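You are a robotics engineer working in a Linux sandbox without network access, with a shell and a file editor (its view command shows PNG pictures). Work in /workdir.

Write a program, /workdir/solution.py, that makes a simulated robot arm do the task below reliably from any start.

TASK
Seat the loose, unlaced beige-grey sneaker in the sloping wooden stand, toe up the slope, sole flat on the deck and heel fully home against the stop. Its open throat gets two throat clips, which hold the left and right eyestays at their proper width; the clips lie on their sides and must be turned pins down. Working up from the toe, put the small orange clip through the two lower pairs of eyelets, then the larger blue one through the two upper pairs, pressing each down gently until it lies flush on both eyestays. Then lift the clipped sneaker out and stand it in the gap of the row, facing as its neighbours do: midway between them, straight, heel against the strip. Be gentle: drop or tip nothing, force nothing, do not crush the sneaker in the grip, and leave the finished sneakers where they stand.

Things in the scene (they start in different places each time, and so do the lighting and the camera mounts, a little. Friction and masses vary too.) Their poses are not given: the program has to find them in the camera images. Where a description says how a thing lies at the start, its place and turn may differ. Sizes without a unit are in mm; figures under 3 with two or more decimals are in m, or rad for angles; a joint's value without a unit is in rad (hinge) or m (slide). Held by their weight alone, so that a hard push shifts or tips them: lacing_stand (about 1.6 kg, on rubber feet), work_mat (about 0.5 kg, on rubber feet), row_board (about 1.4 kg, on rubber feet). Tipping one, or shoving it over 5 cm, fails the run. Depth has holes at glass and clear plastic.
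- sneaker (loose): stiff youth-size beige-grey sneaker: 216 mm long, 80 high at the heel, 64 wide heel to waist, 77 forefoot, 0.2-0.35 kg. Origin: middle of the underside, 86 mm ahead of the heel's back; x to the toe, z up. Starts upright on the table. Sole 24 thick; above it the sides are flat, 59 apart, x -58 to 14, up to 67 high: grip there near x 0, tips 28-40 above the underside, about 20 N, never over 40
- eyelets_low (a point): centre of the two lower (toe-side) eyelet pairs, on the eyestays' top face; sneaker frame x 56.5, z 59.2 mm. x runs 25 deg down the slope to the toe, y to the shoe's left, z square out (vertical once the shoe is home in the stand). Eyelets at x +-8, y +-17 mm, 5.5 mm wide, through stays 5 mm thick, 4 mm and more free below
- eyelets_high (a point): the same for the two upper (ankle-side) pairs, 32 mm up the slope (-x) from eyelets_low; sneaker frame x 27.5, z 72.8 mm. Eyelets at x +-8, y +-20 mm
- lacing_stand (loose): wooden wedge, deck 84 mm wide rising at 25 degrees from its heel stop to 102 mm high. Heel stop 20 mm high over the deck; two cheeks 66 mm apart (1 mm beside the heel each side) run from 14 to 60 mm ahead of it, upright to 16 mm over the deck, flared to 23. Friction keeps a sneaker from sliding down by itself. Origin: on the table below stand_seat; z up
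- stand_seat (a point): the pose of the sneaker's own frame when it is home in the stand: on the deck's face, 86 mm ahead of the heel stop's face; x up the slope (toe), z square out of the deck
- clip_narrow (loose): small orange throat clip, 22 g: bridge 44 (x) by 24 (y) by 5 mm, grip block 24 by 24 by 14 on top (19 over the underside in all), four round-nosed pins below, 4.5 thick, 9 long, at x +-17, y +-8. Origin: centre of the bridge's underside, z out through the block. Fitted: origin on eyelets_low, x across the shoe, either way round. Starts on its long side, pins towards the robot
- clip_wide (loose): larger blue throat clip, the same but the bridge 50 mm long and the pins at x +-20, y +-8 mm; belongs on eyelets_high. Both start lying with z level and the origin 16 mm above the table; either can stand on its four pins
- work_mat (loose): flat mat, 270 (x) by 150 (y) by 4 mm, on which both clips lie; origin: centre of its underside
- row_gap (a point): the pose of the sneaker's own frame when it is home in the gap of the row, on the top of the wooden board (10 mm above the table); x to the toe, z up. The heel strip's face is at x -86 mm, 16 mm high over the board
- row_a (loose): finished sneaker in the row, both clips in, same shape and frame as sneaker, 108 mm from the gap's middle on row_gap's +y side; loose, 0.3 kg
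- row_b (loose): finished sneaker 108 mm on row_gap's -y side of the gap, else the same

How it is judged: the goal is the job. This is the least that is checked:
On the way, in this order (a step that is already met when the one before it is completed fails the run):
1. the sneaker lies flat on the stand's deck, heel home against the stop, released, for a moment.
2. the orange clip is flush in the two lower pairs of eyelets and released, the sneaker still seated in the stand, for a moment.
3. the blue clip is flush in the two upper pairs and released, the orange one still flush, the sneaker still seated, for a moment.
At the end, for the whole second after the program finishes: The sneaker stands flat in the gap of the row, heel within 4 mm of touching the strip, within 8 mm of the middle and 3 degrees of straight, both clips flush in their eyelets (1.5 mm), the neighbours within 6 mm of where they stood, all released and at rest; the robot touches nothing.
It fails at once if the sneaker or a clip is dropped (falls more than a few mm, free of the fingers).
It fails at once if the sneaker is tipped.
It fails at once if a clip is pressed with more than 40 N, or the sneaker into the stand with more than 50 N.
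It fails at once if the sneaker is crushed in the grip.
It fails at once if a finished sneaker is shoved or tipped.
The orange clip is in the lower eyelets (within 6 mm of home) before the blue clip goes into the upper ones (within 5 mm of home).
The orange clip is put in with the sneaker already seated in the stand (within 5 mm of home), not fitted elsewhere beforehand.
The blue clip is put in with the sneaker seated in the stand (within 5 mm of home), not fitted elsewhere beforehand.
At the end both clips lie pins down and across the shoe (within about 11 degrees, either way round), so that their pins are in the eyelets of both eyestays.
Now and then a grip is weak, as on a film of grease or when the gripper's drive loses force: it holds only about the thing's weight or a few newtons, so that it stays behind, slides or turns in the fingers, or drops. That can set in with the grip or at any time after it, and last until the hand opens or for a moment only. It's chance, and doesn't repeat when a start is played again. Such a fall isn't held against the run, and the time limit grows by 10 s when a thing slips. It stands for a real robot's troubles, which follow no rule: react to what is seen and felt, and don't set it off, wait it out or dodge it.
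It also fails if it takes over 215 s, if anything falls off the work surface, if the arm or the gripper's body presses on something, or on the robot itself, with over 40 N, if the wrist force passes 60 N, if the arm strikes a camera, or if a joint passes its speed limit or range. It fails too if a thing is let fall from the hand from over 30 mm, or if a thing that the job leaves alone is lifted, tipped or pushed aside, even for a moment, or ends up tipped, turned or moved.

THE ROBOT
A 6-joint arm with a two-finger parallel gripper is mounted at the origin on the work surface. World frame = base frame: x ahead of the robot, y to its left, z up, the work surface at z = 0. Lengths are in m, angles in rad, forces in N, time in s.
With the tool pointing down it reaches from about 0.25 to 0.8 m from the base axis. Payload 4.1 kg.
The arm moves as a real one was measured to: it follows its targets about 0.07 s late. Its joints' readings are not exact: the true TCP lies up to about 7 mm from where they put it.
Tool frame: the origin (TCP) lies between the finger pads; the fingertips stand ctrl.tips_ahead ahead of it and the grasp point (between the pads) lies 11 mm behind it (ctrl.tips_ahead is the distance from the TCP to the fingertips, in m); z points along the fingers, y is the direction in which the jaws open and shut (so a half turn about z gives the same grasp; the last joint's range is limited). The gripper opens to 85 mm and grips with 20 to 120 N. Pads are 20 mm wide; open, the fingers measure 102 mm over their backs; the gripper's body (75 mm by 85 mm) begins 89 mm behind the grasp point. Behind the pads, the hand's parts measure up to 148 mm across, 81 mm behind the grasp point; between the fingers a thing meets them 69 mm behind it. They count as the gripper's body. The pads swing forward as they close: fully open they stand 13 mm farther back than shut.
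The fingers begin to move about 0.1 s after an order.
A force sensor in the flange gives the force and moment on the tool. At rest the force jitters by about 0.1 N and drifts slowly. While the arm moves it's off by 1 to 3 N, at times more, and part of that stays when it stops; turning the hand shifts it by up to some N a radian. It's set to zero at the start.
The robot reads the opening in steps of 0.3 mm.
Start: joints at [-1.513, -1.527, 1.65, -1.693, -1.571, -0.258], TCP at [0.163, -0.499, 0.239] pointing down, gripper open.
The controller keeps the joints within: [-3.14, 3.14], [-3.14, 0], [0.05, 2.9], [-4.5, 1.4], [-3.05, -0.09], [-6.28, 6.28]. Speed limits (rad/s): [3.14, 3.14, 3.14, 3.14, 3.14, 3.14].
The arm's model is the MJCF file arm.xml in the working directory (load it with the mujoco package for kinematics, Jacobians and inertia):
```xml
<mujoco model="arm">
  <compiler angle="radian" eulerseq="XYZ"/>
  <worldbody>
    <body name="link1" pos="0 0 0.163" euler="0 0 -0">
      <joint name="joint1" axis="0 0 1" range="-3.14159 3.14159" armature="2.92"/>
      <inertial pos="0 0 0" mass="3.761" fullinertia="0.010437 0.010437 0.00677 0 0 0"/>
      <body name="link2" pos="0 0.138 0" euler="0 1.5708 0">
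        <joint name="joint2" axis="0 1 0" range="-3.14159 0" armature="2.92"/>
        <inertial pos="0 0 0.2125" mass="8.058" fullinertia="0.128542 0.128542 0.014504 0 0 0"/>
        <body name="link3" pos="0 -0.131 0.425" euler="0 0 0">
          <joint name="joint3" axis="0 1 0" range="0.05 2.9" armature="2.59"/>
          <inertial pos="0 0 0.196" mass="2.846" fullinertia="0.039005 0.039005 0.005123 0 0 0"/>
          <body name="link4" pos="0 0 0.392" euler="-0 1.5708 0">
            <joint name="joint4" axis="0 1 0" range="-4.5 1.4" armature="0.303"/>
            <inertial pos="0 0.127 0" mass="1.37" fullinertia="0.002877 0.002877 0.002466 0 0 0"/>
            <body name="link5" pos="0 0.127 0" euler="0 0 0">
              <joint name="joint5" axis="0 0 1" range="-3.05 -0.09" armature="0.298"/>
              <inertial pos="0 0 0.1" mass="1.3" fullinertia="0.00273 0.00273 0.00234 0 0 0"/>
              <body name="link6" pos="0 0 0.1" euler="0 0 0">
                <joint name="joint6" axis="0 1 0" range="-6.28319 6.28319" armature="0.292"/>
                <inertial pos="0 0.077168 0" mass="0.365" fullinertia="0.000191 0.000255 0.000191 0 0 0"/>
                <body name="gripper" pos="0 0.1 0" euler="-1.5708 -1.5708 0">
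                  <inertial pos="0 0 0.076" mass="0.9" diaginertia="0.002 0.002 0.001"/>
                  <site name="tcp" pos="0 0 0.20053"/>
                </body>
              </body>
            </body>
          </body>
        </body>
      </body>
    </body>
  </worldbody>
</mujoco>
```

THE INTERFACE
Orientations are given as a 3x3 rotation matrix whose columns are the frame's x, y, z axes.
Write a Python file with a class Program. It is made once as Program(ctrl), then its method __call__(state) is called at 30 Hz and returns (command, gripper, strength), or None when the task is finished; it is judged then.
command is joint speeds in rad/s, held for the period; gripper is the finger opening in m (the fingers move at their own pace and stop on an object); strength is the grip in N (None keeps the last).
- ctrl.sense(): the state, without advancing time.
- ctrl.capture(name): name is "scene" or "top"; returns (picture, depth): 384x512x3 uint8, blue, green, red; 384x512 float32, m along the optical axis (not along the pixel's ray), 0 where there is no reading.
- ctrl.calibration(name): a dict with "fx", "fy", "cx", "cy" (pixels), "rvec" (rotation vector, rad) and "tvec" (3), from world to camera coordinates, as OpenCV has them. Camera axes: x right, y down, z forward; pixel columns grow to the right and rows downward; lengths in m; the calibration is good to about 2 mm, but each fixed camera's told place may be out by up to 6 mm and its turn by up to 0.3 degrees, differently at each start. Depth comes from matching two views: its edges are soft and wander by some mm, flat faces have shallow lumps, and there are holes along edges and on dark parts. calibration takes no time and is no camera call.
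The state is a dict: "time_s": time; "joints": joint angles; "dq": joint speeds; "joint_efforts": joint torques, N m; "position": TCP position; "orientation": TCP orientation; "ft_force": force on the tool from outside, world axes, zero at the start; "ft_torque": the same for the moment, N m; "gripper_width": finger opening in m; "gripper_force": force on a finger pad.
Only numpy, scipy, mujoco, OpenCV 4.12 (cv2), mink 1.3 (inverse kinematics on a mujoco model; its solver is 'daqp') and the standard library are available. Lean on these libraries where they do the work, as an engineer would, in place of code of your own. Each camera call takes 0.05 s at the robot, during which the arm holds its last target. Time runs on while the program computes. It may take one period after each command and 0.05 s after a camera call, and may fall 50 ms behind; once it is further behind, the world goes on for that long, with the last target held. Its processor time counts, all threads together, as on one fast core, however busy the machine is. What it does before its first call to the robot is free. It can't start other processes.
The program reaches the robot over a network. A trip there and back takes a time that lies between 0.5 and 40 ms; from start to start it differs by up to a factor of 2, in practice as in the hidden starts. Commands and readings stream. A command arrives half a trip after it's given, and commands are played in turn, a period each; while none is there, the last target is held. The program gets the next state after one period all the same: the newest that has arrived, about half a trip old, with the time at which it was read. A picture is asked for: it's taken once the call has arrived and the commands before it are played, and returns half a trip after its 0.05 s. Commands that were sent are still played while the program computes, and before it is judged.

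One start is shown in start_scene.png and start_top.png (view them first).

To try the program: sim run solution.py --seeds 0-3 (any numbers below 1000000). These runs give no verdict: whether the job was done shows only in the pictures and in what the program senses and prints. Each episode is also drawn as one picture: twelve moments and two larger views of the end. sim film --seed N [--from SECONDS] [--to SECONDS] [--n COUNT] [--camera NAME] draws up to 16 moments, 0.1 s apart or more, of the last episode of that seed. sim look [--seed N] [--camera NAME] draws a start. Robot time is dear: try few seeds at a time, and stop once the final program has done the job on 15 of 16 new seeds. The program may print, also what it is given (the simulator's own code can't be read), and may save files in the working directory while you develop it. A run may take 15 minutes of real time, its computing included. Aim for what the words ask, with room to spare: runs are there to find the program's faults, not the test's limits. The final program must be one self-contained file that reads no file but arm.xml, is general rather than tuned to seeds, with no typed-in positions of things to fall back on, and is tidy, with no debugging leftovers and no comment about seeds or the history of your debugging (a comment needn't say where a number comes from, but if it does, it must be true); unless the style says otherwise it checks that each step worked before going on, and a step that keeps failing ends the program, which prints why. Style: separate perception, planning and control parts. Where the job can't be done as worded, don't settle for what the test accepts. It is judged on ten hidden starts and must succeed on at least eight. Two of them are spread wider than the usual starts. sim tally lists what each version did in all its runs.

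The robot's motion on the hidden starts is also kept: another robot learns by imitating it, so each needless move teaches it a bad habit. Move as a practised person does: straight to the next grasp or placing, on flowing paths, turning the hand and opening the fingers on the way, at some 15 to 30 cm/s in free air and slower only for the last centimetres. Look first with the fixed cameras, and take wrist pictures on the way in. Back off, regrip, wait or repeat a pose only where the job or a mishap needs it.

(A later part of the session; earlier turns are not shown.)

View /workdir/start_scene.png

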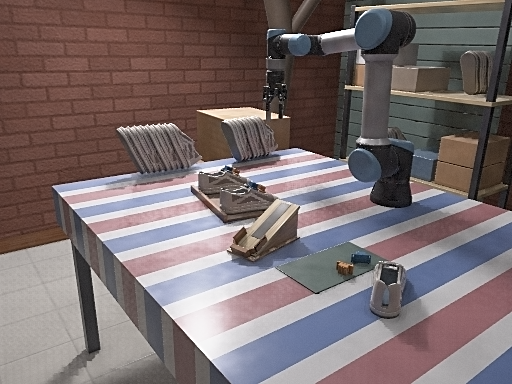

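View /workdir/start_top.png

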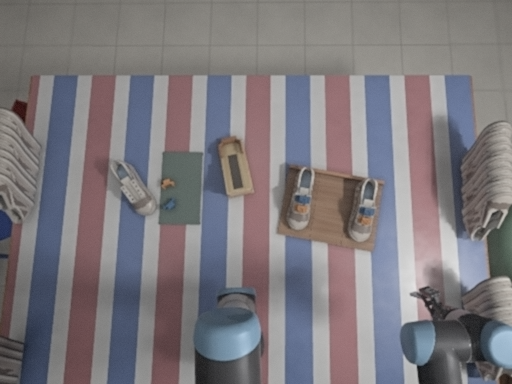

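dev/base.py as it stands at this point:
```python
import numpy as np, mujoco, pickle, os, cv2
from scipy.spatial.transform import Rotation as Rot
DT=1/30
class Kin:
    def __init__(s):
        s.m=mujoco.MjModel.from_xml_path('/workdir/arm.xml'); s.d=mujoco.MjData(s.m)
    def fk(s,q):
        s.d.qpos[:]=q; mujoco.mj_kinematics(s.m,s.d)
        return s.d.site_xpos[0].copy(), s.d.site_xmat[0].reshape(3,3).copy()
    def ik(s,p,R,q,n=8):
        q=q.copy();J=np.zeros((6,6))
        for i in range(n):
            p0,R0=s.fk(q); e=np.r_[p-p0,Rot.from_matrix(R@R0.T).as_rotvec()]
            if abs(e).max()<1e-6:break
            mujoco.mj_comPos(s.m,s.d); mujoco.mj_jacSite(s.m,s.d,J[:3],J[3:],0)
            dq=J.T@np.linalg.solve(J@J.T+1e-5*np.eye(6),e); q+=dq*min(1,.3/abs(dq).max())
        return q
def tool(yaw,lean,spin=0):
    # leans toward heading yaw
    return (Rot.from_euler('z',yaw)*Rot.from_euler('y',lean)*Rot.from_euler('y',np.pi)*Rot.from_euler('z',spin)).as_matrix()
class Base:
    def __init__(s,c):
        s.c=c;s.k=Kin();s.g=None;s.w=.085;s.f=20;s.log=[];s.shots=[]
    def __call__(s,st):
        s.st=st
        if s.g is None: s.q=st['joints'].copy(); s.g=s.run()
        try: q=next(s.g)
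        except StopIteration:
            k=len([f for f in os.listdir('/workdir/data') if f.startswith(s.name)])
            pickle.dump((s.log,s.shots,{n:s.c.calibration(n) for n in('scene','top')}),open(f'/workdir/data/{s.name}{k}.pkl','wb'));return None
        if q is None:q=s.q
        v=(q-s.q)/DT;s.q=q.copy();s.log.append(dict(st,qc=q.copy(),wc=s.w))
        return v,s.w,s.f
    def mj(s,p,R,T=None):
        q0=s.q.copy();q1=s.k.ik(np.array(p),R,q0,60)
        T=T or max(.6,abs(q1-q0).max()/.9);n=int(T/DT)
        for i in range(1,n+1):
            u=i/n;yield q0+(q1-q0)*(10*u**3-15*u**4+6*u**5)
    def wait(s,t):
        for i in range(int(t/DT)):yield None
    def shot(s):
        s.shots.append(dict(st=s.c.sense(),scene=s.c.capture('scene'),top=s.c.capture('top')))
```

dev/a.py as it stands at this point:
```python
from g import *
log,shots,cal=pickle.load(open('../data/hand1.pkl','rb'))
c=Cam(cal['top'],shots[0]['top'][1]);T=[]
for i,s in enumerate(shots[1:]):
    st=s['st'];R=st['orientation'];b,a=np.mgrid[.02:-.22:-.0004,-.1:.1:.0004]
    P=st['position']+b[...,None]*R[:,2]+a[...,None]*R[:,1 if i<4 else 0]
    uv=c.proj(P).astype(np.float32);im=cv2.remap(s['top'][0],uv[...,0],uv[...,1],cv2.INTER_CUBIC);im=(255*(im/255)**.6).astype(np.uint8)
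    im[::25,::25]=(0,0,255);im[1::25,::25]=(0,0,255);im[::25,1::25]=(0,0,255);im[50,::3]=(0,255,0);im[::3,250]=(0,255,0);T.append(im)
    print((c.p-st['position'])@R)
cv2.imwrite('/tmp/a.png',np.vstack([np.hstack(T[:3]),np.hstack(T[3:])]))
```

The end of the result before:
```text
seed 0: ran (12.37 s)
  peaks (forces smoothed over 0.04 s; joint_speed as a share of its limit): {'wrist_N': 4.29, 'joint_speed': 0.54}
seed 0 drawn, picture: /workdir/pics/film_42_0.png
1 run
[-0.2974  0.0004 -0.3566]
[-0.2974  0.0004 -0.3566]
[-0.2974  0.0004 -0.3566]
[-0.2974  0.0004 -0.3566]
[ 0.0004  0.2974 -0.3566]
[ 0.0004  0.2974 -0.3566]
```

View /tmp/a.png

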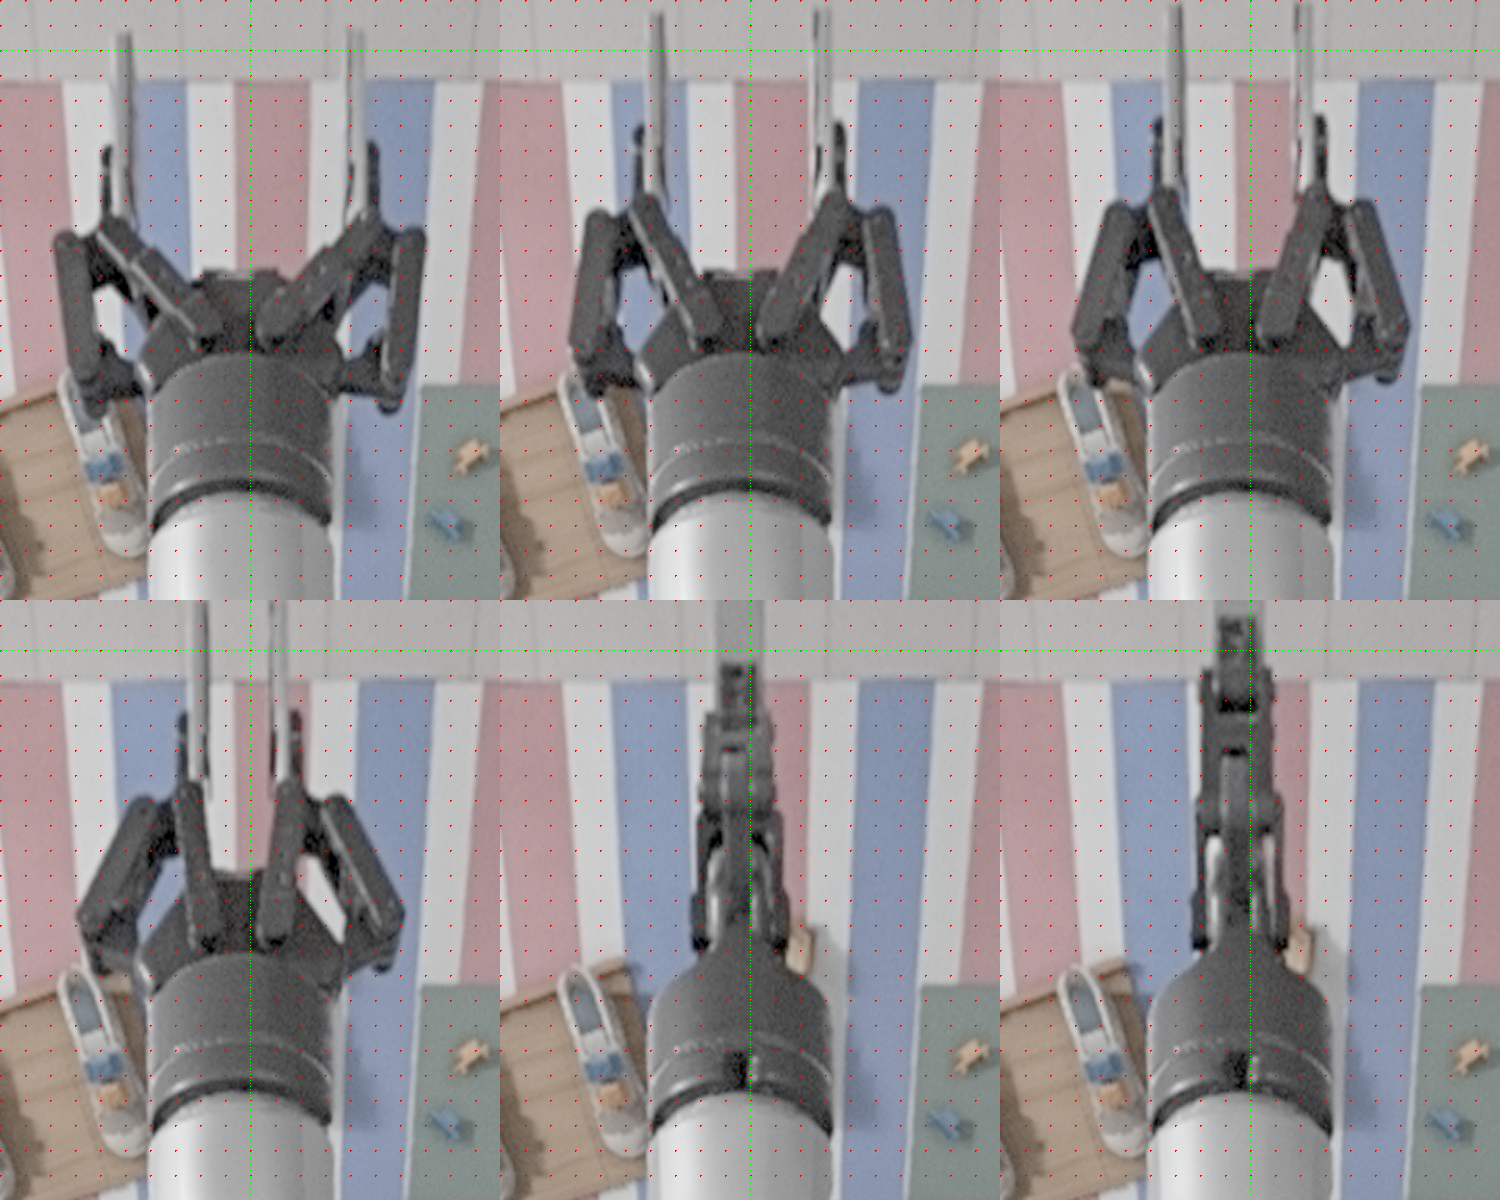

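```bash
cd /workdir; cat > dev/p1.py <<'E'
class Program(Base):
    name='hand'
    def run(s):
        s.shot()
        yield from s.mj([.5,-.1,.3],tool(0,0))
        r=np.random.default_rng(len(os.listdir('/workdir/data')))
        for i in range(16):
            y=-.3+i*.048
            s.w=r.choice([.085,.059,.044,.024])
            lean=r.uniform(.3,.9) if i%4 else 0
            yield from s.mj([r.uniform(.4,.52),y,r.uniform(.17,.3) if y<.2 else r.uniform(.14,.2)],tool(r.uniform(-.7,.7),lean,0 if lean else r.uniform(-1.5,1.5))); yield from s.wait(.2); s.shot()
E
cat dev/base.py dev/p1.py > dev/t.py; sim run dev/t.py --seeds 1-3
cat > dev/s1_geom.py <<'E'
"""Seat a sneaker in the lacing stand, fit its two throat clips and stand it in the row.

The file has four parts: the shapes of things, perception (camera models, object poses,
hand-eye calibration), planning (grasps and paths) and control (motions, feeling for contact,
and the job's steps with their checks).  Poses are 4x4 matrices, lengths are in metres.
"""
import itertools
import os
from collections import deque, namedtuple

import cv2
import mujoco
import numpy as np
from scipy import ndimage
from scipy.interpolate import CubicSpline, RegularGridInterpolator
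from scipy.optimize import least_squares
from scipy.spatial.transform import Rotation, RotationSpline

cv2.setNumThreads(1)

DT = 1 / 30
MM = 1e-3
DEG = np.pi / 180
X, Y, Z = np.eye(3)


class StepFailed(Exception):
    """A step of the job could not be done; the message says why."""


# ======================================================================================
# Shapes
# ======================================================================================

def pose(position=(0, 0, 0), rotvec=(0, 0, 0)):
    T = np.eye(4)
    T[:3, :3] = cv2.Rodrigues(np.asarray(rotvec, float))[0]
    T[:3, 3] = position
    return T


def inverse(T):
    return np.linalg.inv(T)


def apply(T, points):
    return np.asarray(points) @ T[:3, :3].T + T[:3, 3]


def shifted(T, offset):
    """T moved by a world vector."""
    return pose(offset) @ T


def rotvec_of(T):
    return Rotation.from_matrix(T[:3, :3]).as_rotvec()


def heading(T):
    return np.arctan2(T[1, 0], T[0, 0])


def planar(x, y, yaw, z=0.0):
    return pose((x, y, z), yaw * Z)


def box(x, y, z):
    """Corners of a box given as three (low, high) ranges in mm."""
    return np.array(list(itertools.product(x, y, z)), float) * MM


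SLOPE = 25 * DEG
HEEL_X = -86 * MM
STAND_TO_SEAT = pose((0, 0, 48.4 * MM), -SLOPE * Y)
BOARD_TOP = 10 * MM
MAT_TOP = 4 * MM
PIN_LENGTH = 9 * MM
BLOCK_WIDTH = 24 * MM
SNEAKER_WIDTH = 59 * MM

Clip = namedtuple("Clip", "name half_length pin_x home")
ORANGE = Clip("orange", 22, 17, pose((56.5 * MM, 0, 59.2 * MM), SLOPE * Y))
BLUE = Clip("blue", 25, 20, pose((27.5 * MM, 0, 72.8 * MM), SLOPE * Y))


def clip_boxes(clip):
    bridge = box((-clip.half_length, clip.half_length), (-12, 12), (0, 5))
    block = box((-12, 12), (-12, 12), (5, 19))
    pins = [box((x - 2, x + 2), (y - 2, y + 2), (-8.5, 0))
            for x in (-clip.pin_x, clip.pin_x) for y in (-8, 8)]
    return [bridge, block] + pins


def ring(radius, z, n=20):
    a = np.arange(n) * 2 * np.pi / n
    return np.c_[radius * np.cos(a), radius * np.sin(a), np.full(n, z)]


def finger_swing(width):
    """Place (y, z in mm) of the inner link's far pin relative to its pivot."""
    y = 37 - (85.4 - width / MM) / 2
    return np.array([y, np.sqrt(57.5 ** 2 - y ** 2)])


def tip_reach(width):
    """How far the fingertips stand ahead of the TCP at an opening."""
    return (finger_swing(width)[1] - 49.2) * MM


H = dict(rs=6., rc=6., rd=6., xs0=19.5, xs1=16., xc=13.5, xd=7., xf=7.5, zf=23., yf=3.5, zb=33., xp=15., zp=74.5, yp=20., yb=42.5, zy=52., rb=37.5, pw=11., cy=62.1, cz=51.1, z0=-10.)


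def hand_parts(width):
    """The gripper as convex point sets in the tool frame: (black parts, grey pads)."""
    def pin(at, radius, half_x):
        circle = ring(radius, 0, 10)[:, :2] + at
        return np.vstack([np.c_[np.full(10, x), circle] for x in (-half_x, half_x)])

    h = H
    swing = finger_swing(width)
    turn = np.arctan2(37, 44) - np.arctan2(*swing)
    inner_pivot, outer_pivot = np.array([13.2, 60.9]), np.array([30.6, 54.9])
    inner_end = inner_pivot + swing
    outer_end = inner_end + (18, -6.5)
    knuckle = outer_pivot + pose(rotvec=turn * Z)[:2, :2] @ ((h['cy'], h['cz']) - outer_pivot)
    y, z = inner_end
    finger = [np.r_[pin(inner_pivot, h['rs'], h['xs0']), pin(inner_end, h['rs'], h['xs1'])],
              np.r_[pin(outer_pivot, h['rd'], h['xd']), pin(knuckle, h['rd'], h['xd'])],
              np.r_[pin(knuckle, h['rc'], h['xc']), pin(outer_end, h['rc'], h['xc'])],
              np.r_[pin(inner_end, 6, h['xf']), pin(outer_end, 6, h['xf'])],
              box((-h['xf'], h['xf']), (y - 2, y + h['yf']), (z, z + h['zf'])) / MM]
    pad = box((-h['pw'], h['pw']), (y - 7.5, y - 0.5), (z + 7, z + 44.5)) / MM
    body = [np.r_[ring(h['rb'], h['z0']), ring(h['rb'], h['zb'])],
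            np.r_[ring(h['rb'] - 4, h['zb']), box((-h['xp'], h['xp']), (-h['yb'], h['yb']), (h['zy'],)) / MM,
                  box((-h['xp'], h['xp']), (-h['yp'], h['yp']), (h['zp'],)) / MM]]

    def to_tool(parts):
        return [(part - 154.6 * Z) * MM for part in parts]

    mirror = (1, -1, 1)
    return to_tool(body + finger + [part * mirror for part in finger]), to_tool([pad, pad * mirror])
E
cat > dev/s2_cam.py <<'E'


# ======================================================================================
# Perception
# ======================================================================================

Picture = namedtuple("Picture", "colour depth")
SUPERSAMPLE = 4


class Camera:
    """A pinhole camera; T takes camera coordinates to the world."""

    def __init__(self, calibration, blur):
        self.focal = np.array([calibration["fx"], calibration["fy"]])
        self.centre = np.array([calibration["cx"], calibration["cy"]])
        self.T = inverse(pose(calibration["tvec"], calibration["rvec"]))
        self.blur = blur
        v, u = np.mgrid[:384, :512]
        self.rays = np.dstack([(np.dstack([u, v]) - self.centre) / self.focal, np.ones(u.shape)])

    @property
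    def eye(self):
        return self.T[:3, 3]

    def project(self, points, T=None):
        T = self.T if T is None else T
        local = (points - T[:3, 3]) @ T[:3, :3]
        return local[..., :2] / local[..., 2:] * self.focal + self.centre

    def cloud(self, depth):
        return apply(self.T, self.rays * depth[..., None])

    def on_plane(self, pixel, z):
        ray = self.T[:3, :3] @ np.r_[(pixel - self.centre) / self.focal, 1]
        return self.eye + ray * (z - self.eye[2]) / ray[2]

    def moved(self, change):
        """The camera's pose after a small shift and a small turn about its own centre."""
        T = pose(rotvec=change[3:]) @ self.T
        T[:3, 3] = self.eye + change[:3]
        return T

    def level(self, depth):
        """Correct the camera's tilt and height so that the table lies at z = 0."""
        points = self.cloud(depth)[::2, ::2].reshape(-1, 3)
        points = points[within_reach(points) & (abs(points[:, 2]) < 0.02)]
        A = np.c_[points[:, :2] - self.eye[:2], np.ones(len(points))]
        keep = np.ones(len(points), bool)
        for _ in range(6):
            plane = np.linalg.lstsq(A[keep], points[keep, 2], rcond=None)[0]
            error = A @ plane - points[:, 2]
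            keep = abs(error) < 2.2 * error[keep].std()
        self.T = self.moved(np.array([0, 0, -plane[2], -plane[1], plane[0], 0]))


def within_reach(points):
    radius = np.hypot(points[..., 0], points[..., 1])
    return (points[..., 0] > 0.12) & (radius > 0.2) & (radius < 0.92) & (abs(points[..., 1]) < 0.72)


class Window:
    """A rectangle of a camera's picture, into which convex parts can be drawn."""

    def __init__(self, camera, points, margin):
        pixels = camera.project(points)
        self.camera = camera
        self.low = np.clip(np.floor(pixels.min(0)).astype(int) - margin, 0, (510, 382))
        self.high = np.clip(np.ceil(pixels.max(0)).astype(int) + margin, self.low + 2, (512, 384))
        self.size = tuple(int(n) for n in self.high - self.low)

    def cut(self, image):
        return image[self.low[1]:self.high[1], self.low[0]:self.high[0]]

    def draw(self, parts, labels):
        """Share of each pixel that each label covers; parts are (points, label), far to near."""
        canvas = np.zeros((self.size[1] * SUPERSAMPLE, self.size[0] * SUPERSAMPLE), np.uint8)
        for points, label in parts:
            pixels = (self.camera.project(points) - self.low + 0.5) * SUPERSAMPLE - 0.5
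            hull = cv2.convexHull(np.round(pixels * 16).astype(np.int32))
            cv2.fillConvexPoly(canvas, hull, label, cv2.LINE_8, 4)
        layers = [cv2.resize(np.float32(canvas == label), self.size, interpolation=cv2.INTER_AREA)
                  for label in labels]
        return np.dstack([cv2.GaussianBlur(layer, (0, 0), self.camera.blur) for layer in layers])

    def draw_sorted(self, parts, labels):
        eye = self.camera.eye
        return self.draw(sorted(parts, key=lambda part: -np.linalg.norm(part[0].mean(0) - eye)), labels)


def gradients(image):
    return np.dstack([cv2.Scharr(image, cv2.CV_32F, 1, 0), cv2.Scharr(image, cv2.CV_32F, 0, 1)]) / 32


def find_hand(camera, colour, tool, width, hiding, reach=7):
    """Match the black gripper's outline.  Returns its shift in pixels from where it was
    expected and the square root of that shift's information matrix, or None."""
    black, pads = hand_parts(width)
    black, pads = [apply(tool, p) for p in black], [apply(tool, p) for p in pads]
    window = Window(camera, np.vstack(black), reach + 3)
    if min(window.size) < 2 * reach + 8:
        return None
    cover = window.draw_sorted([(p, 1) for p in black] + [(p, 2) for p in pads], [1])[..., 0]
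    hidden = window.draw([(p, 1) for p in hiding], [1])[..., 0] > 0.01
    model = (gradients(cover) * ~hidden[..., None])[reach:-reach, reach:-reach]

    grey = np.float32(window.cut(colour)).mean(2)
    level = np.percentile(grey[cover > 0.9], 50)
    kernel = np.ones((5, 5))
    bright = cv2.blur(cv2.dilate(grey, kernel), (3, 3))
    dark = cv2.blur(cv2.erode(grey, kernel), (3, 3))
    contrast = np.maximum(bright - level, 0.8 * level + 10)
    weight = np.clip(1.3 - 2 * (dark - level) / contrast, 0, 1) / contrast
    seen = -gradients(grey) * weight[..., None]

    score = cv2.matchTemplate(np.float32(seen), np.float32(model), cv2.TM_CCORR)
    _, best, _, (u, v) = cv2.minMaxLoc(score)
    energy = (model ** 2).sum()
    if not (0 < u < 2 * reach and 0 < v < 2 * reach) or energy < 25 or best < 0.35 * energy:
        return None
    s = score[v - 1:v + 2, u - 1:u + 2]
    cross = (s[0, 2] + s[2, 0] - s[0, 0] - s[2, 2]) / 4
    curvature = np.array([[2 * s[1, 1] - s[1, 0] - s[1, 2], cross],
                          [cross, 2 * s[1, 1] - s[0, 1] - s[2, 1]]], float)
    values, vectors = np.linalg.eigh(curvature)
    if values[0] <= 0:
        return None
    slope = np.array([s[1, 2] - s[1, 0], s[2, 1] - s[0, 1]]) / 2
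    shift = np.array([u, v]) - reach + np.linalg.solve(curvature, slope)
    sigma = np.sqrt(0.15 ** 2 + 0.4 / values)
    find_hand.dbg = (best / energy, energy, values, window, cover, hidden, best)
    return shift, (vectors / sigma).T
E
cat > dev/s3_arm.py <<'E'


class Arm:
    """The arm's kinematics, with the joint offsets and base shift found by calibration."""

    LOW = np.array([-3.14, -3.14, 0.05, -4.5, -3.05, -6.28])
    HIGH = np.array([3.14, 0.0, 2.9, 1.4, -0.09, 6.28])

    def __init__(self):
        beside = os.path.join(os.path.dirname(os.path.abspath(globals().get("__file__", "."))), "arm.xml")
        self.model = mujoco.MjModel.from_xml_path("arm.xml" if os.path.exists("arm.xml") else beside)
        self.data = mujoco.MjData(self.model)
        self.errors = np.zeros(9)

    def tool(self, q, errors=None):
        errors = self.errors if errors is None else errors
        self.data.qpos[:] = q + errors[:6]
        mujoco.mj_kinematics(self.model, self.data)
        T = np.eye(4)
        T[:3, :3] = self.data.site_xmat[0].reshape(3, 3)
        T[:3, 3] = self.data.site_xpos[0] + errors[6:]
        return T

    def solve(self, target, q, steps=40):
        """Joint angles near q that put the tool at the target, or None."""
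        jacobian = np.zeros((6, 6))
        for _ in range(steps):
            T = self.tool(q)
            error = np.r_[target[:3, 3] - T[:3, 3], rotvec_of(target[:3, :3] @ T[:3, :3].T)]
            if abs(error).max() < 1e-5:
                return q if np.all((q > self.LOW + 0.03) & (q < self.HIGH - 0.03)) else None
            mujoco.mj_comPos(self.model, self.data)
            mujoco.mj_jacSite(self.model, self.data, jacobian[:3], jacobian[3:], 0)
            step = jacobian.T @ np.linalg.solve(jacobian @ jacobian.T + 1e-6 * np.eye(6), error)
            q = q + step * min(1.0, 0.4 / abs(step).max())
        return None

    def links(self, q):
        """The arm behind the gripper as capsules (end, end, radius)."""
        self.tool(q)

        def at(body, point):
            return self.data.xpos[body] + self.data.xmat[body].reshape(3, 3) @ point + self.errors[6:]

        return [(at(2, (0, 0, 0)), at(2, (0, 0, 0.425)), 0.062),
                (at(2, (0, 0.04, 0.425)), at(3, (0, -0.02, 0)), 0.066),
                (at(3, (0, 0, 0)), at(3, (0, 0, 0.392)), 0.046),
                (at(4, (0, -0.03, 0)), at(4, (0, 0.127, 0)), 0.048),
                (at(5, (0, 0, -0.03)), at(5, (0, 0, 0.1)), 0.048),
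                (at(6, (0, -0.03, 0)), at(6, (0, 0.105, 0)), 0.044)]

    def outline(self, q, margin=0.008):
        """The links as convex point sets, for masking what they hide."""
        ball = np.array([p for p in itertools.product((-1, 0, 1), repeat=3) if any(p)], float)
        ball /= np.linalg.norm(ball, axis=1, keepdims=True)
        return [np.r_[a + ball * (r + margin), b + ball * (r + margin)] for a, b, r in self.links(q)]
E
cd dev; ln -sf ../arm.xml .; cat s1_geom.py s2_cam.py s3_arm.py > lib.py; cat > hfit.py <<'E'
from lib import *
import pickle,sys
np.set_printoptions(precision=2,suppress=True,linewidth=200)
arm=Arm();sets=[]
for k in(2,3,4):
    log,shots,cal=pickle.load(open(f'../data/hand{k}.pkl','rb'))
    cams={n:Camera(cal[n],b) for n,b in(('scene',.5),('top',.8))}
    for n in cams:cams[n].level(shots[0][n][1])
    sets.append((shots,cams))
def evalu(show=False):
  RR=[];tiles=[];tot=0
  for shots,cams in sets:
    obs=[]
    for s in shots:
        q=s['st']['joints'];T=arm.tool(q)
        for n in cams:
            r=find_hand(cams[n],s[n][0],T,s['st']['gripper_width'],arm.outline(q))
            if r is None:
                if show:print(n,'none',end=' ')
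                continue
            a=np.array([0,0,-.08]);obs.append((n,q,cams[n].project(apply(T,a))+r[0],r[1],find_hand.dbg));tot+=find_hand.dbg[-1]
            if show and len(tiles)<30 and shots is sets[0][0]:
                _,_,_,w,cov,hid,_=find_hand.dbg;im=cv2.resize(w.cut(s[n][0]),None,fx=4,fy=4,interpolation=cv2.INTER_CUBIC);im=np.uint8(255*(im/255)**.7)
                m=cv2.resize(cov,None,fx=4,fy=4,interpolation=cv2.INTER_CUBIC);m=cv2.warpAffine(m,np.float32([[1,0,r[0][0]*4],[0,1,r[0][1]*4]]),m.shape[::-1])>.5
                im[m&~ndimage.binary_erosion(m)]=(0,255,255);im[cv2.resize(np.uint8(hid),None,fx=4,fy=4)>0,1]//=2
                t=np.zeros((300,300,3),np.uint8);im=im[:300,:300];t[:im.shape[0],:im.shape[1]]=im;tiles.append(t)
    sg=np.r_[[.004]*6,.004,.004,.001,.005,.005,.001,.001,.001,.004]
    def res(x,raw=False):
        Ts={'top':cams['top'].T,'scene':cams['scene'].moved(x[9:])}
        e=[cams[n].project(apply(arm.tool(q,x[:9]),a),Ts[n])-u for n,q,u,W,_ in obs]
        return np.array(e) if raw else np.r_[np.concatenate([o[3]@x for o,x in zip(obs,e)]),x/sg]
    x=least_squares(res,np.zeros(15),x_scale=sg,loss='soft_l1',f_scale=2).x;e=res(x,True);RR.append(e)
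    if show:
        print(x*1000)
        for o,r in zip(obs,e):print(o[0],r,np.array([o[4][0],o[4][1],*o[4][2]]))
  if show:
    tiles+=[np.zeros((300,300,3),np.uint8)]*(-len(tiles)%6);cv2.imwrite('/tmp/a.png',np.vstack([np.hstack(tiles[i:i+6]) for i in range(0,len(tiles),6)]))
  return np.vstack(RR).std(0),tot
if __name__=='__main__':print(evalu(True))
E
python hfit.py
```

View /tmp/a.png

```text
seed 1: ran (26.51 s, 0.06 s of it while the program computed)
  peaks (forces smoothed over 0.04 s; joint_speed as a share of its limit): {'wrist_N': 2.95, 'joint_speed': 0.55}
seed 2: ran (26.54 s, 0.09 s of it while the program computed)
  peaks (forces smoothed over 0.04 s; joint_speed as a share of its limit): {'wrist_N': 2.95, 'joint_speed': 0.55}
seed 3: ran (26.54 s, 0.08 s of it while the program computed)
  peaks (forces smoothed over 0.04 s; joint_speed as a share of its limit): {'wrist_N': 2.95, 'joint_speed': 0.55}
seed 1 drawn, picture: /workdir/pics/film_45_1.png
seed 2 drawn, picture: /workdir/pics/film_45_2.png
seed 3 drawn, picture: /workdir/pics/film_45_3.png
3 run
scene none top none scene none top none scene none top none scene none top none scene none top none scene none top none scene none top none scene none top none scene none top none scene none top none top none scene none top none scene none top none scene none top none scene none top none scene none top none scene none top none [ -1.51 -11.85  -3.74   1.2   -1.02  -0.    -0.98  -3.31   0.79   1.54   5.43  -0.79   0.66  -0.59  -1.56]
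scene [0.07 0.26] [ 0.43 42.48  2.85  4.44]
scene none top none scene none top none scene none top none scene none top none scene none scene none top none scene none top none scene none top none scene none top none scene none top none top none scene none top none scene none top none scene none top none scene none top none scene none top none scene none top none [ -0.79  -9.47 -11.53  -1.07  -0.13  -0.    12.02 -11.04   0.96   5.7    1.43  -0.76   0.59  -0.61   1.84]
top [-0.15  0.23] [ 0.59 39.88  3.51  6.53]
scene [-0.    0.26] [ 0.43 42.05  3.3   4.75]
scene none top none scene none top none scene none top none scene none top none scene none top none scene none top none scene none top none scene none top none scene none top none scene none top none top none scene none top none scene none top none scene none top none scene none top none scene none top none scene none top none [ -1.89 -15.81  -4.24   1.22  -1.2   -0.    -0.72  -4.09   0.87   1.14   6.92  -0.87   0.73  -0.65  -2.31]
scene [0.06 0.25] [ 0.48 41.96  4.28  6.76]
(array([0.09, 0.01]), 80.24470901489258)
```

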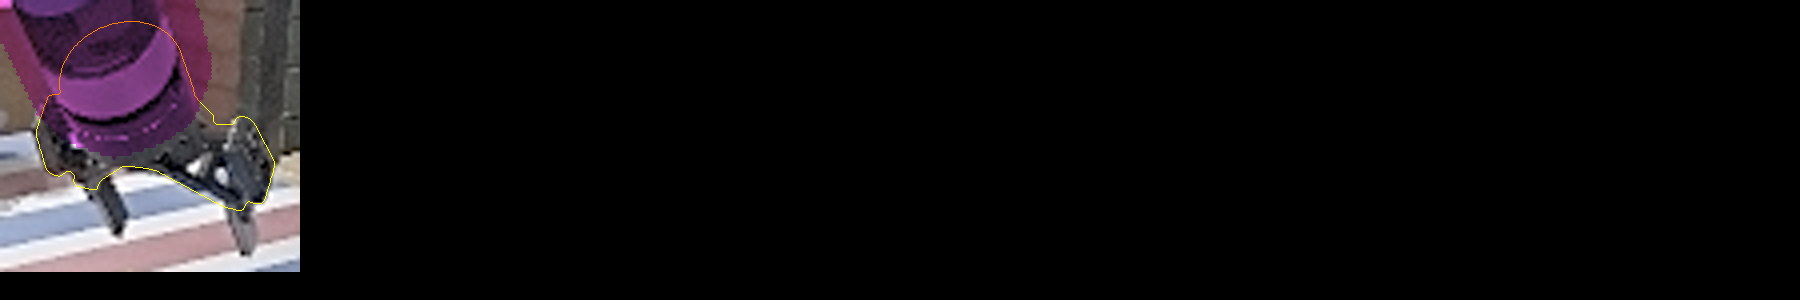

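```bash
cd /workdir/dev; sed -i 's/154.6 \* Z/174.6 * Z/; s/z + 44.5/z + 64.5/; s/pw=11./pw=10./' s1_geom.py; sed -i 's/at(6, (0, 0.105, 0))/at(6, (0, 0.08, 0))/' s3_arm.py; sed -i 's/best < 0.35/best < 0.25/' s2_cam.py; cat s1_geom.py s2_cam.py s3_arm.py > lib.py; python hfit.py
```

View /tmp/a.png

```text
scene none top none scene none top none top none scene none top none scene none top none scene none top none top none top none scene none top none top none top none top none scene none top none [  1.32  -3.9   -9.99 -17.67   0.89   0.     5.03  -4.95   0.42   6.39  -6.31  -0.73  -0.51  -0.69  -1.03]
scene [-1.05 -1.39] [ 0.33 36.81  1.37  8.95]
top [-0.19  0.23] [ 0.68 68.98  3.72 12.54]
scene [-0.89  0.61] [ 0.32 44.21  3.35  9.29]
scene [1.35 0.89] [ 0.27 37.08  0.97  3.5 ]
top [-0.08 -0.15] [ 1.01 30.3   3.48  7.87]
scene [4.5  2.85] [ 0.42 36.43  1.55  7.55]
top [ 0.65 -0.07] [ 0.88 33.41  2.3   8.63]
scene [-1.94 -1.68] [ 0.29 82.31  2.74  7.72]
scene [-0.17 -0.25] [ 0.4  44.23  2.36  5.53]
scene [0.78 2.22] [ 0.26 58.95  3.07  6.48]
scene [-0.59  0.84] [ 0.28 86.9   1.06  8.62]
scene [1.41 2.17] [ 0.28 63.15  3.35  9.  ]
top [-1.33  0.78] [ 0.82 26.89  2.42  3.24]
scene [-0.53 -0.36] [ 0.3  50.1   2.19  9.38]
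top none top none scene none top none scene none top none scene none top none top none top none top none scene none top none scene none top none top none top none scene none top none [  0.48 -11.61  -1.63 -14.12  -2.65   0.     3.9   -3.78  -0.02  -3.49  -4.21  -0.35  -0.12  -0.3   -0.04]
scene [-0.06  0.68] [ 0.39 34.7   1.32  6.44]
scene [-0.2  -0.48] [ 0.39 60.28  2.35 11.08]
top [-0.16  0.34] [ 0.66 68.02  3.84 12.84]
scene [1.19 1.39] [ 0.36 44.3   2.35 11.13]
top [-0.19 -0.37] [ 0.64 36.1   2.99  6.87]
scene [-0.24  0.76] [ 0.55 52.61  4.21 13.15]
scene [ 2.05 -0.22] [ 0.36 35.95  1.82  3.22]
top [1.38 0.07] [ 0.6  39.99  2.59  7.01]
scene [-0.39 -4.04] [ 0.26 41.69  1.98  4.35]
scene [-1.15 -0.59] [ 0.33 83.35  3.48 11.08]
scene [ 0.32 -0.28] [ 0.41 44.51  3.75  5.8 ]
scene [-0.35  1.79] [ 0.33 86.92  2.45 12.91]
scene [1.8  3.29] [ 0.26 63.84  0.33 10.21]
top [-0.69  0.01] [ 0.92 32.92  2.37  4.46]
scene [-0.57  0.53] [ 0.29 50.82  2.09  7.64]
scene none top none scene none top none top none top none scene none top none scene none top none top none top none top none scene none top none top none top none top none scene none top none top none [  3.44 -17.44  -0.9  -19.02   0.57   0.     6.94  -4.57   0.66   3.99  -2.44   0.04  -1.41  -0.1   -0.45]
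scene [2.92 0.57] [ 0.29 36.1   1.17  5.88]
top [-0.81  0.56] [ 0.74 64.83  3.97 14.41]
scene [0.08 0.8 ] [ 0.35 43.79  2.38  9.14]
scene [-2.32 -1.91] [ 0.31 36.33  1.63  5.1 ]
top [0.53 0.18] [ 0.95 31.94  3.25  9.79]
scene [-0.11 -0.54] [ 0.29 75.31  2.77  7.77]
scene [-0.44 -3.47] [ 0.3  41.25  1.38  6.94]
scene [-1.5  -0.58] [ 0.4  81.28  3.7  15.27]
scene [ 0.53 -0.27] [ 0.44 43.92  3.77  5.46]
scene [0.81 2.99] [ 0.34 59.27  3.82 12.79]
scene [-0.87  1.81] [ 0.28 85.89  2.47 10.37]
scene [1.07 2.22] [ 0.29 63.09  3.43 11.87]
scene [-1.22 -0.33] [ 0.26 50.06  1.37  5.39]
(array([1.27, 1.48]), 906.60178565979)
```

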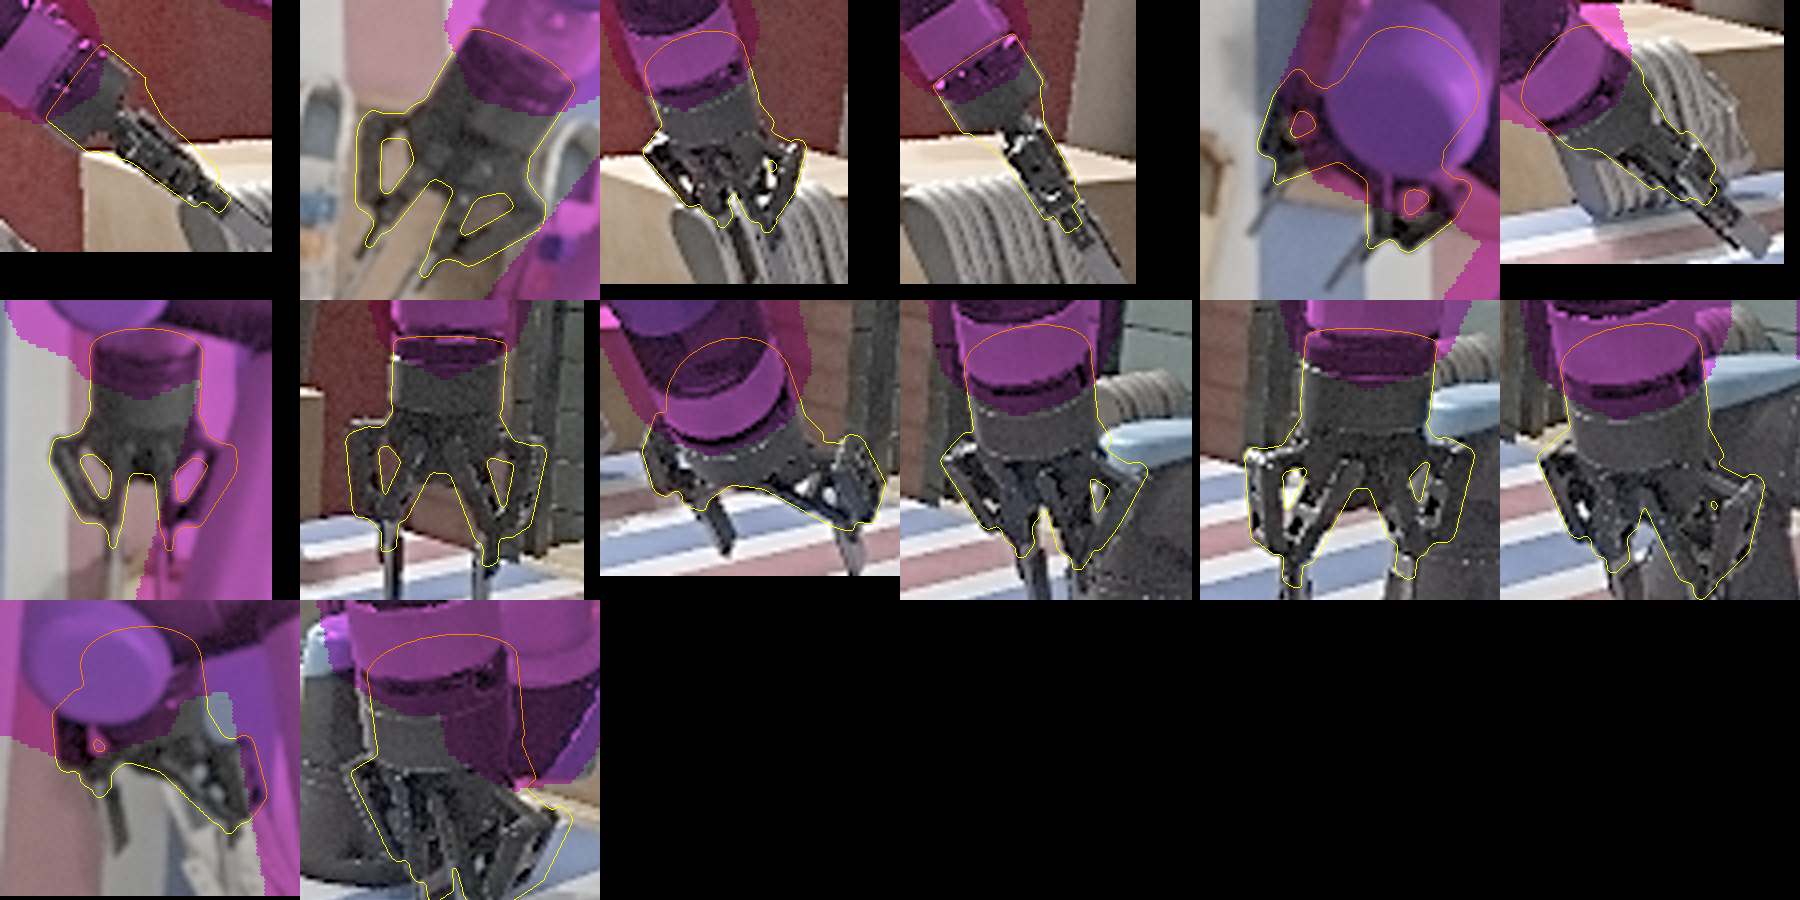

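```bash
cd /workdir/dev; sed -i 's/174.6 \* Z/189.7 * Z/; s/z + 64.5/z + 79.6/; s/zp=74.5/zp=89./; s/zf=23./zf=38./' s1_geom.py; sed -i 's/at(6, (0, 0.08, 0))/at(6, (0, 0.06, 0))/' s3_arm.py
python - <<'E'
s=open('s2_cam.py').read()
a=s.index("    grey = np.float32(window.cut(colour)).mean(2)");b=s.index("    score = cv2.matchT")
s=s[:a]+'''    now, before = np.float32(window.cut(colour)), np.float32(window.cut(background))
    towards_black = np.median(now[cover > 0.9], axis=0) - before
    contrast = (towards_black ** 2).sum(2)
    blackness = np.clip(((now - before) * towards_black).sum(2) / (contrast + 50), -0.1, 1.15)
    trust = cv2.erode(contrast / (contrast + 45 ** 2), np.ones((3, 3)))
    seen = gradients(np.float32(blackness)) * trust[..., None]

'''+s[b:]
s=s.replace("def find_hand(camera, colour, tool","def find_hand(camera, colour, background, tool")
open('s2_cam.py','w').write(s)
s=open('hfit.py').read()
s=s.replace("s[n][0],T,","s[n][0],shots[0][n][0],T,").replace("for s in shots:","for s in shots[1:]:").replace("for k in(2,3,4)","for k in(2,3,4,1)")
open('hfit.py','w').write(s)
E
cat s1_geom.py s2_cam.py s3_arm.py > lib.py; cat > hopt.py <<'E'
from hfit import *
def total():
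    tot=0
    for shots,cams in sets[1:]:
        for s in shots[1:]:
            q=s['st']['joints'];T=arm.tool(q)
            for n in cams:
                if shots is sets[3][0] and n=='scene':continue
                r=find_hand(cams[n],s[n][0],shots[0][n][0],T,s['st']['gripper_width'],arm.outline(q),reach=12 if shots is sets[3][0] else 7)
                if r is not None: tot+=find_hand.dbg[-1]/find_hand.dbg[1]**.5
    return tot
best=total()
for step in(2,2,1,1,.5):
    for k in H:
        if k in('z0','pw'):continue
        for sg in(1,-1):
            ok=False
            while True:
                H[k]+=sg*step;t=total()
                if t>best:best=t;ok=True
                else:H[k]-=sg*step;break
            if ok:break
    print(best,H,flush=True)
print(evalu(True))
E
time python hopt.py
```

View /tmp/a.png

```text
140.18835 {'rs': 4.0, 'rc': 6.0, 'rd': 6.0, 'xs0': 15.5, 'xs1': 14.0, 'xc': 11.5, 'xd': 9.0, 'xf': 7.5, 'zf': 36.0, 'yf': 5.5, 'zb': 33.0, 'xp': 9.0, 'zp': 89.0, 'yp': 20.0, 'yb': 42.5, 'zy': 54.0, 'rb': 35.5, 'pw': 10.0, 'cy': 60.099999999999994, 'cz': 53.1, 'z0': -10.0}
148.37775 {'rs': 4.0, 'rc': 6.0, 'rd': 2.0, 'xs0': 17.5, 'xs1': 14.0, 'xc': 11.5, 'xd': 7.0, 'xf': 5.5, 'zf': 36.0, 'yf': 5.5, 'zb': 35.0, 'xp': 7.0, 'zp': 89.0, 'yp': 20.0, 'yb': 42.5, 'zy': 56.0, 'rb': 35.5, 'pw': 10.0, 'cy': 60.099999999999994, 'cz': 53.1, 'z0': -10.0}
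153.39375 {'rs': 4.0, 'rc': 6.0, 'rd': 2.0, 'xs0': 18.5, 'xs1': 13.0, 'xc': 10.5, 'xd': 7.0, 'xf': 6.5, 'zf': 35.0, 'yf': 4.5, 'zb': 35.0, 'xp': 7.0, 'zp': 89.0, 'yp': 18.0, 'yb': 42.5, 'zy': 57.0, 'rb': 34.5, 'pw': 10.0, 'cy': 61.099999999999994, 'cz': 53.1, 'z0': -10.0}
154.6878 {'rs': 5.0, 'rc': 6.0, 'rd': 2.0, 'xs0': 18.5, 'xs1': 12.0, 'xc': 10.5, 'xd': 7.0, 'xf': 6.5, 'zf': 35.0, 'yf': 4.5, 'zb': 35.0, 'xp': 7.0, 'zp': 90.0, 'yp': 17.0, 'yb': 41.5, 'zy': 58.0, 'rb': 34.5, 'pw': 10.0, 'cy': 61.099999999999994, 'cz': 53.1, 'z0': -10.0}
155.04915 {'rs': 5.0, 'rc': 6.0, 'rd': 2.5, 'xs0': 18.5, 'xs1': 11.5, 'xc': 10.5, 'xd': 6.5, 'xf': 6.5, 'zf': 35.0, 'yf': 5.0, 'zb': 34.5, 'xp': 7.5, 'zp': 89.5, 'yp': 17.0, 'yb': 41.5, 'zy': 57.5, 'rb': 34.5, 'pw': 10.0, 'cy': 60.599999999999994, 'cz': 53.1, 'z0': -10.0}
top none top none top none scene none top none scene none top none top none top none scene none top none top none top none top none scene none top none [-4.05  6.09  3.03 -1.49 -0.91  0.    2.06 -0.07 -0.76  4.23 -0.99  0.25 -1.76  0.05  0.54]
scene [-0.07 -0.09] [ 0.26 70.78  3.41  9.52]
scene [-0.31 -0.5 ] [ 0.52 39.24  2.49 12.01]
top [ 0.06 -0.16] [ 0.6  74.87  6.18 17.26]
scene [0.06 0.12] [ 0.51 52.77  3.91 17.18]
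scene [-0.1  -0.48] [ 0.38 39.5   1.93  9.94]
top [0.27 0.04] [ 0.56 25.27  2.34  4.62]
scene [ 0.07 -0.09] [ 0.3  64.31  2.45 11.78]
scene [-0.18  0.19] [ 0.39 39.45  3.26  9.64]
top [-0.03  0.04] [ 1.01 36.29  5.4  14.84]
scene [-0.13 -0.14] [ 0.27 91.03  4.86 11.47]
scene [ 0.18 -0.11] [ 0.61 49.42  8.   13.77]
scene [0.12 0.42] [ 0.26 69.69  2.71 11.62]
scene [-0.    0.17] [ 0.38 98.83  7.33 21.16]
scene [0.25 0.28] [ 0.27 73.32  2.29 10.65]
top [-0.27  0.11] [ 0.67 27.68  3.23  5.5 ]
scene [-0.25  0.08] [ 0.37 58.3   4.85 11.06]
top none top none top none top none top none top none scene none top none scene none top none top none top none top none scene none top none [-1.76  6.69  5.3  -2.06 -0.87  0.   -2.75  0.47 -0.76 -5.02 -0.79 -0.14 -0.18 -0.15 -3.18]
scene [-0.22  0.14] [ 0.38 69.16  4.74 13.74]
scene [0.74 0.1 ] [ 0.38 39.35  1.43  8.77]
top [ 0.07 -0.08] [ 0.82 72.81  7.96 21.26]
scene [-0.01  0.22] [ 0.55 52.97  6.53 18.27]
scene [ 0.14 -0.25] [ 0.44 39.54  2.41 11.13]
scene [-0.06  0.04] [ 0.59 64.83  5.89 21.64]
scene [-0.13  0.05] [ 0.49 39.08  3.57 11.29]
top [ 0.13 -0.05] [ 0.68 42.78  4.48 11.05]
scene [ 0.05 -0.25] [ 0.28 85.39  6.   11.5 ]
scene [0.16 0.36] [ 0.28 45.24  0.99  6.68]
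scene [ 0.09 -0.16] [ 0.57 49.76  7.23 12.8 ]
top [ 0.17 -0.  ] [ 0.68 29.19  2.61  7.04]
scene [-0.14  0.19] [ 0.28 69.96  2.93 12.82]
scene [0.14 0.1 ] [ 0.43 98.33  7.58 21.07]
scene [ 0.11 -0.05] [ 0.27 73.94  2.99 10.05]
top [-0.51 -0.02] [ 0.75 33.55  3.67  8.56]
scene [-0.24  0.18] [ 0.34 59.43  3.5  10.22]
scene none top none top none top none top none top none top none top none top none scene none top none top none top none top none scene none top none top none [-0.72  2.67  0.18 -1.37 -0.43 -0.    1.6   0.01 -0.   -0.51 -0.13  0.07 -1.09 -0.09  0.28]
scene [-1.04 -0.94] [ 0.42 39.06  1.46  9.26]
top [-0.03 -0.01] [ 0.78 69.9   6.81 19.72]
scene [0.14 0.15] [ 0.49 52.19  5.68 16.  ]
scene [-0.53 -0.76] [ 0.4  38.71  2.09 10.3 ]
scene [ 0.09 -0.31] [ 0.28 63.13  2.52 11.64]
scene [-0.42  0.1 ] [ 0.45 38.61  3.75 11.65]
top [0.03 0.05] [ 1.04 33.76  5.12 14.27]
scene [ 0.28 -0.06] [ 0.25 83.4   4.62 10.56]
scene [0.25 0.71] [ 0.26 44.26  1.57  7.  ]
scene [-0.18 -0.06] [ 0.29 90.89  5.67 12.1 ]
scene [0.25 0.01] [ 0.67 49.61  9.83 16.41]
scene [-0.25 -0.14] [ 0.27 69.75  2.26  9.91]
scene [0.   0.04] [ 0.37 96.81  7.31 19.63]
scene [0.31 0.27] [ 0.27 73.13  4.41 12.06]
scene [-0.33  0.06] [ 0.31 58.48  3.13  7.6 ]
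scene none scene none scene none scene none scene none scene none [-0.9   1.98  0.31 -0.2  -0.33  0.    3.02 -2.36  0.07  0.    0.    0.    0.    0.    0.  ]
top [0.14 0.23] [  0.65 156.76  15.53  18.03]
top [ 0.04 -0.02] [  0.73 151.84  16.66  28.6 ]
top [ 0.07 -0.04] [  0.77 150.04  17.63  30.87]
top [ 0.13 -0.03] [  0.81 147.87  19.61  33.81]
top [-0.23  0.33] [ 0.57 77.45  0.48 10.37]
top [-0.41 -0.86] [ 0.62 83.16  1.87 13.82]
(array([0.27, 0.29]), 1738.3334512710571)

real	0m42.573s
user	0m42.917s
sys	0m0.131s
```

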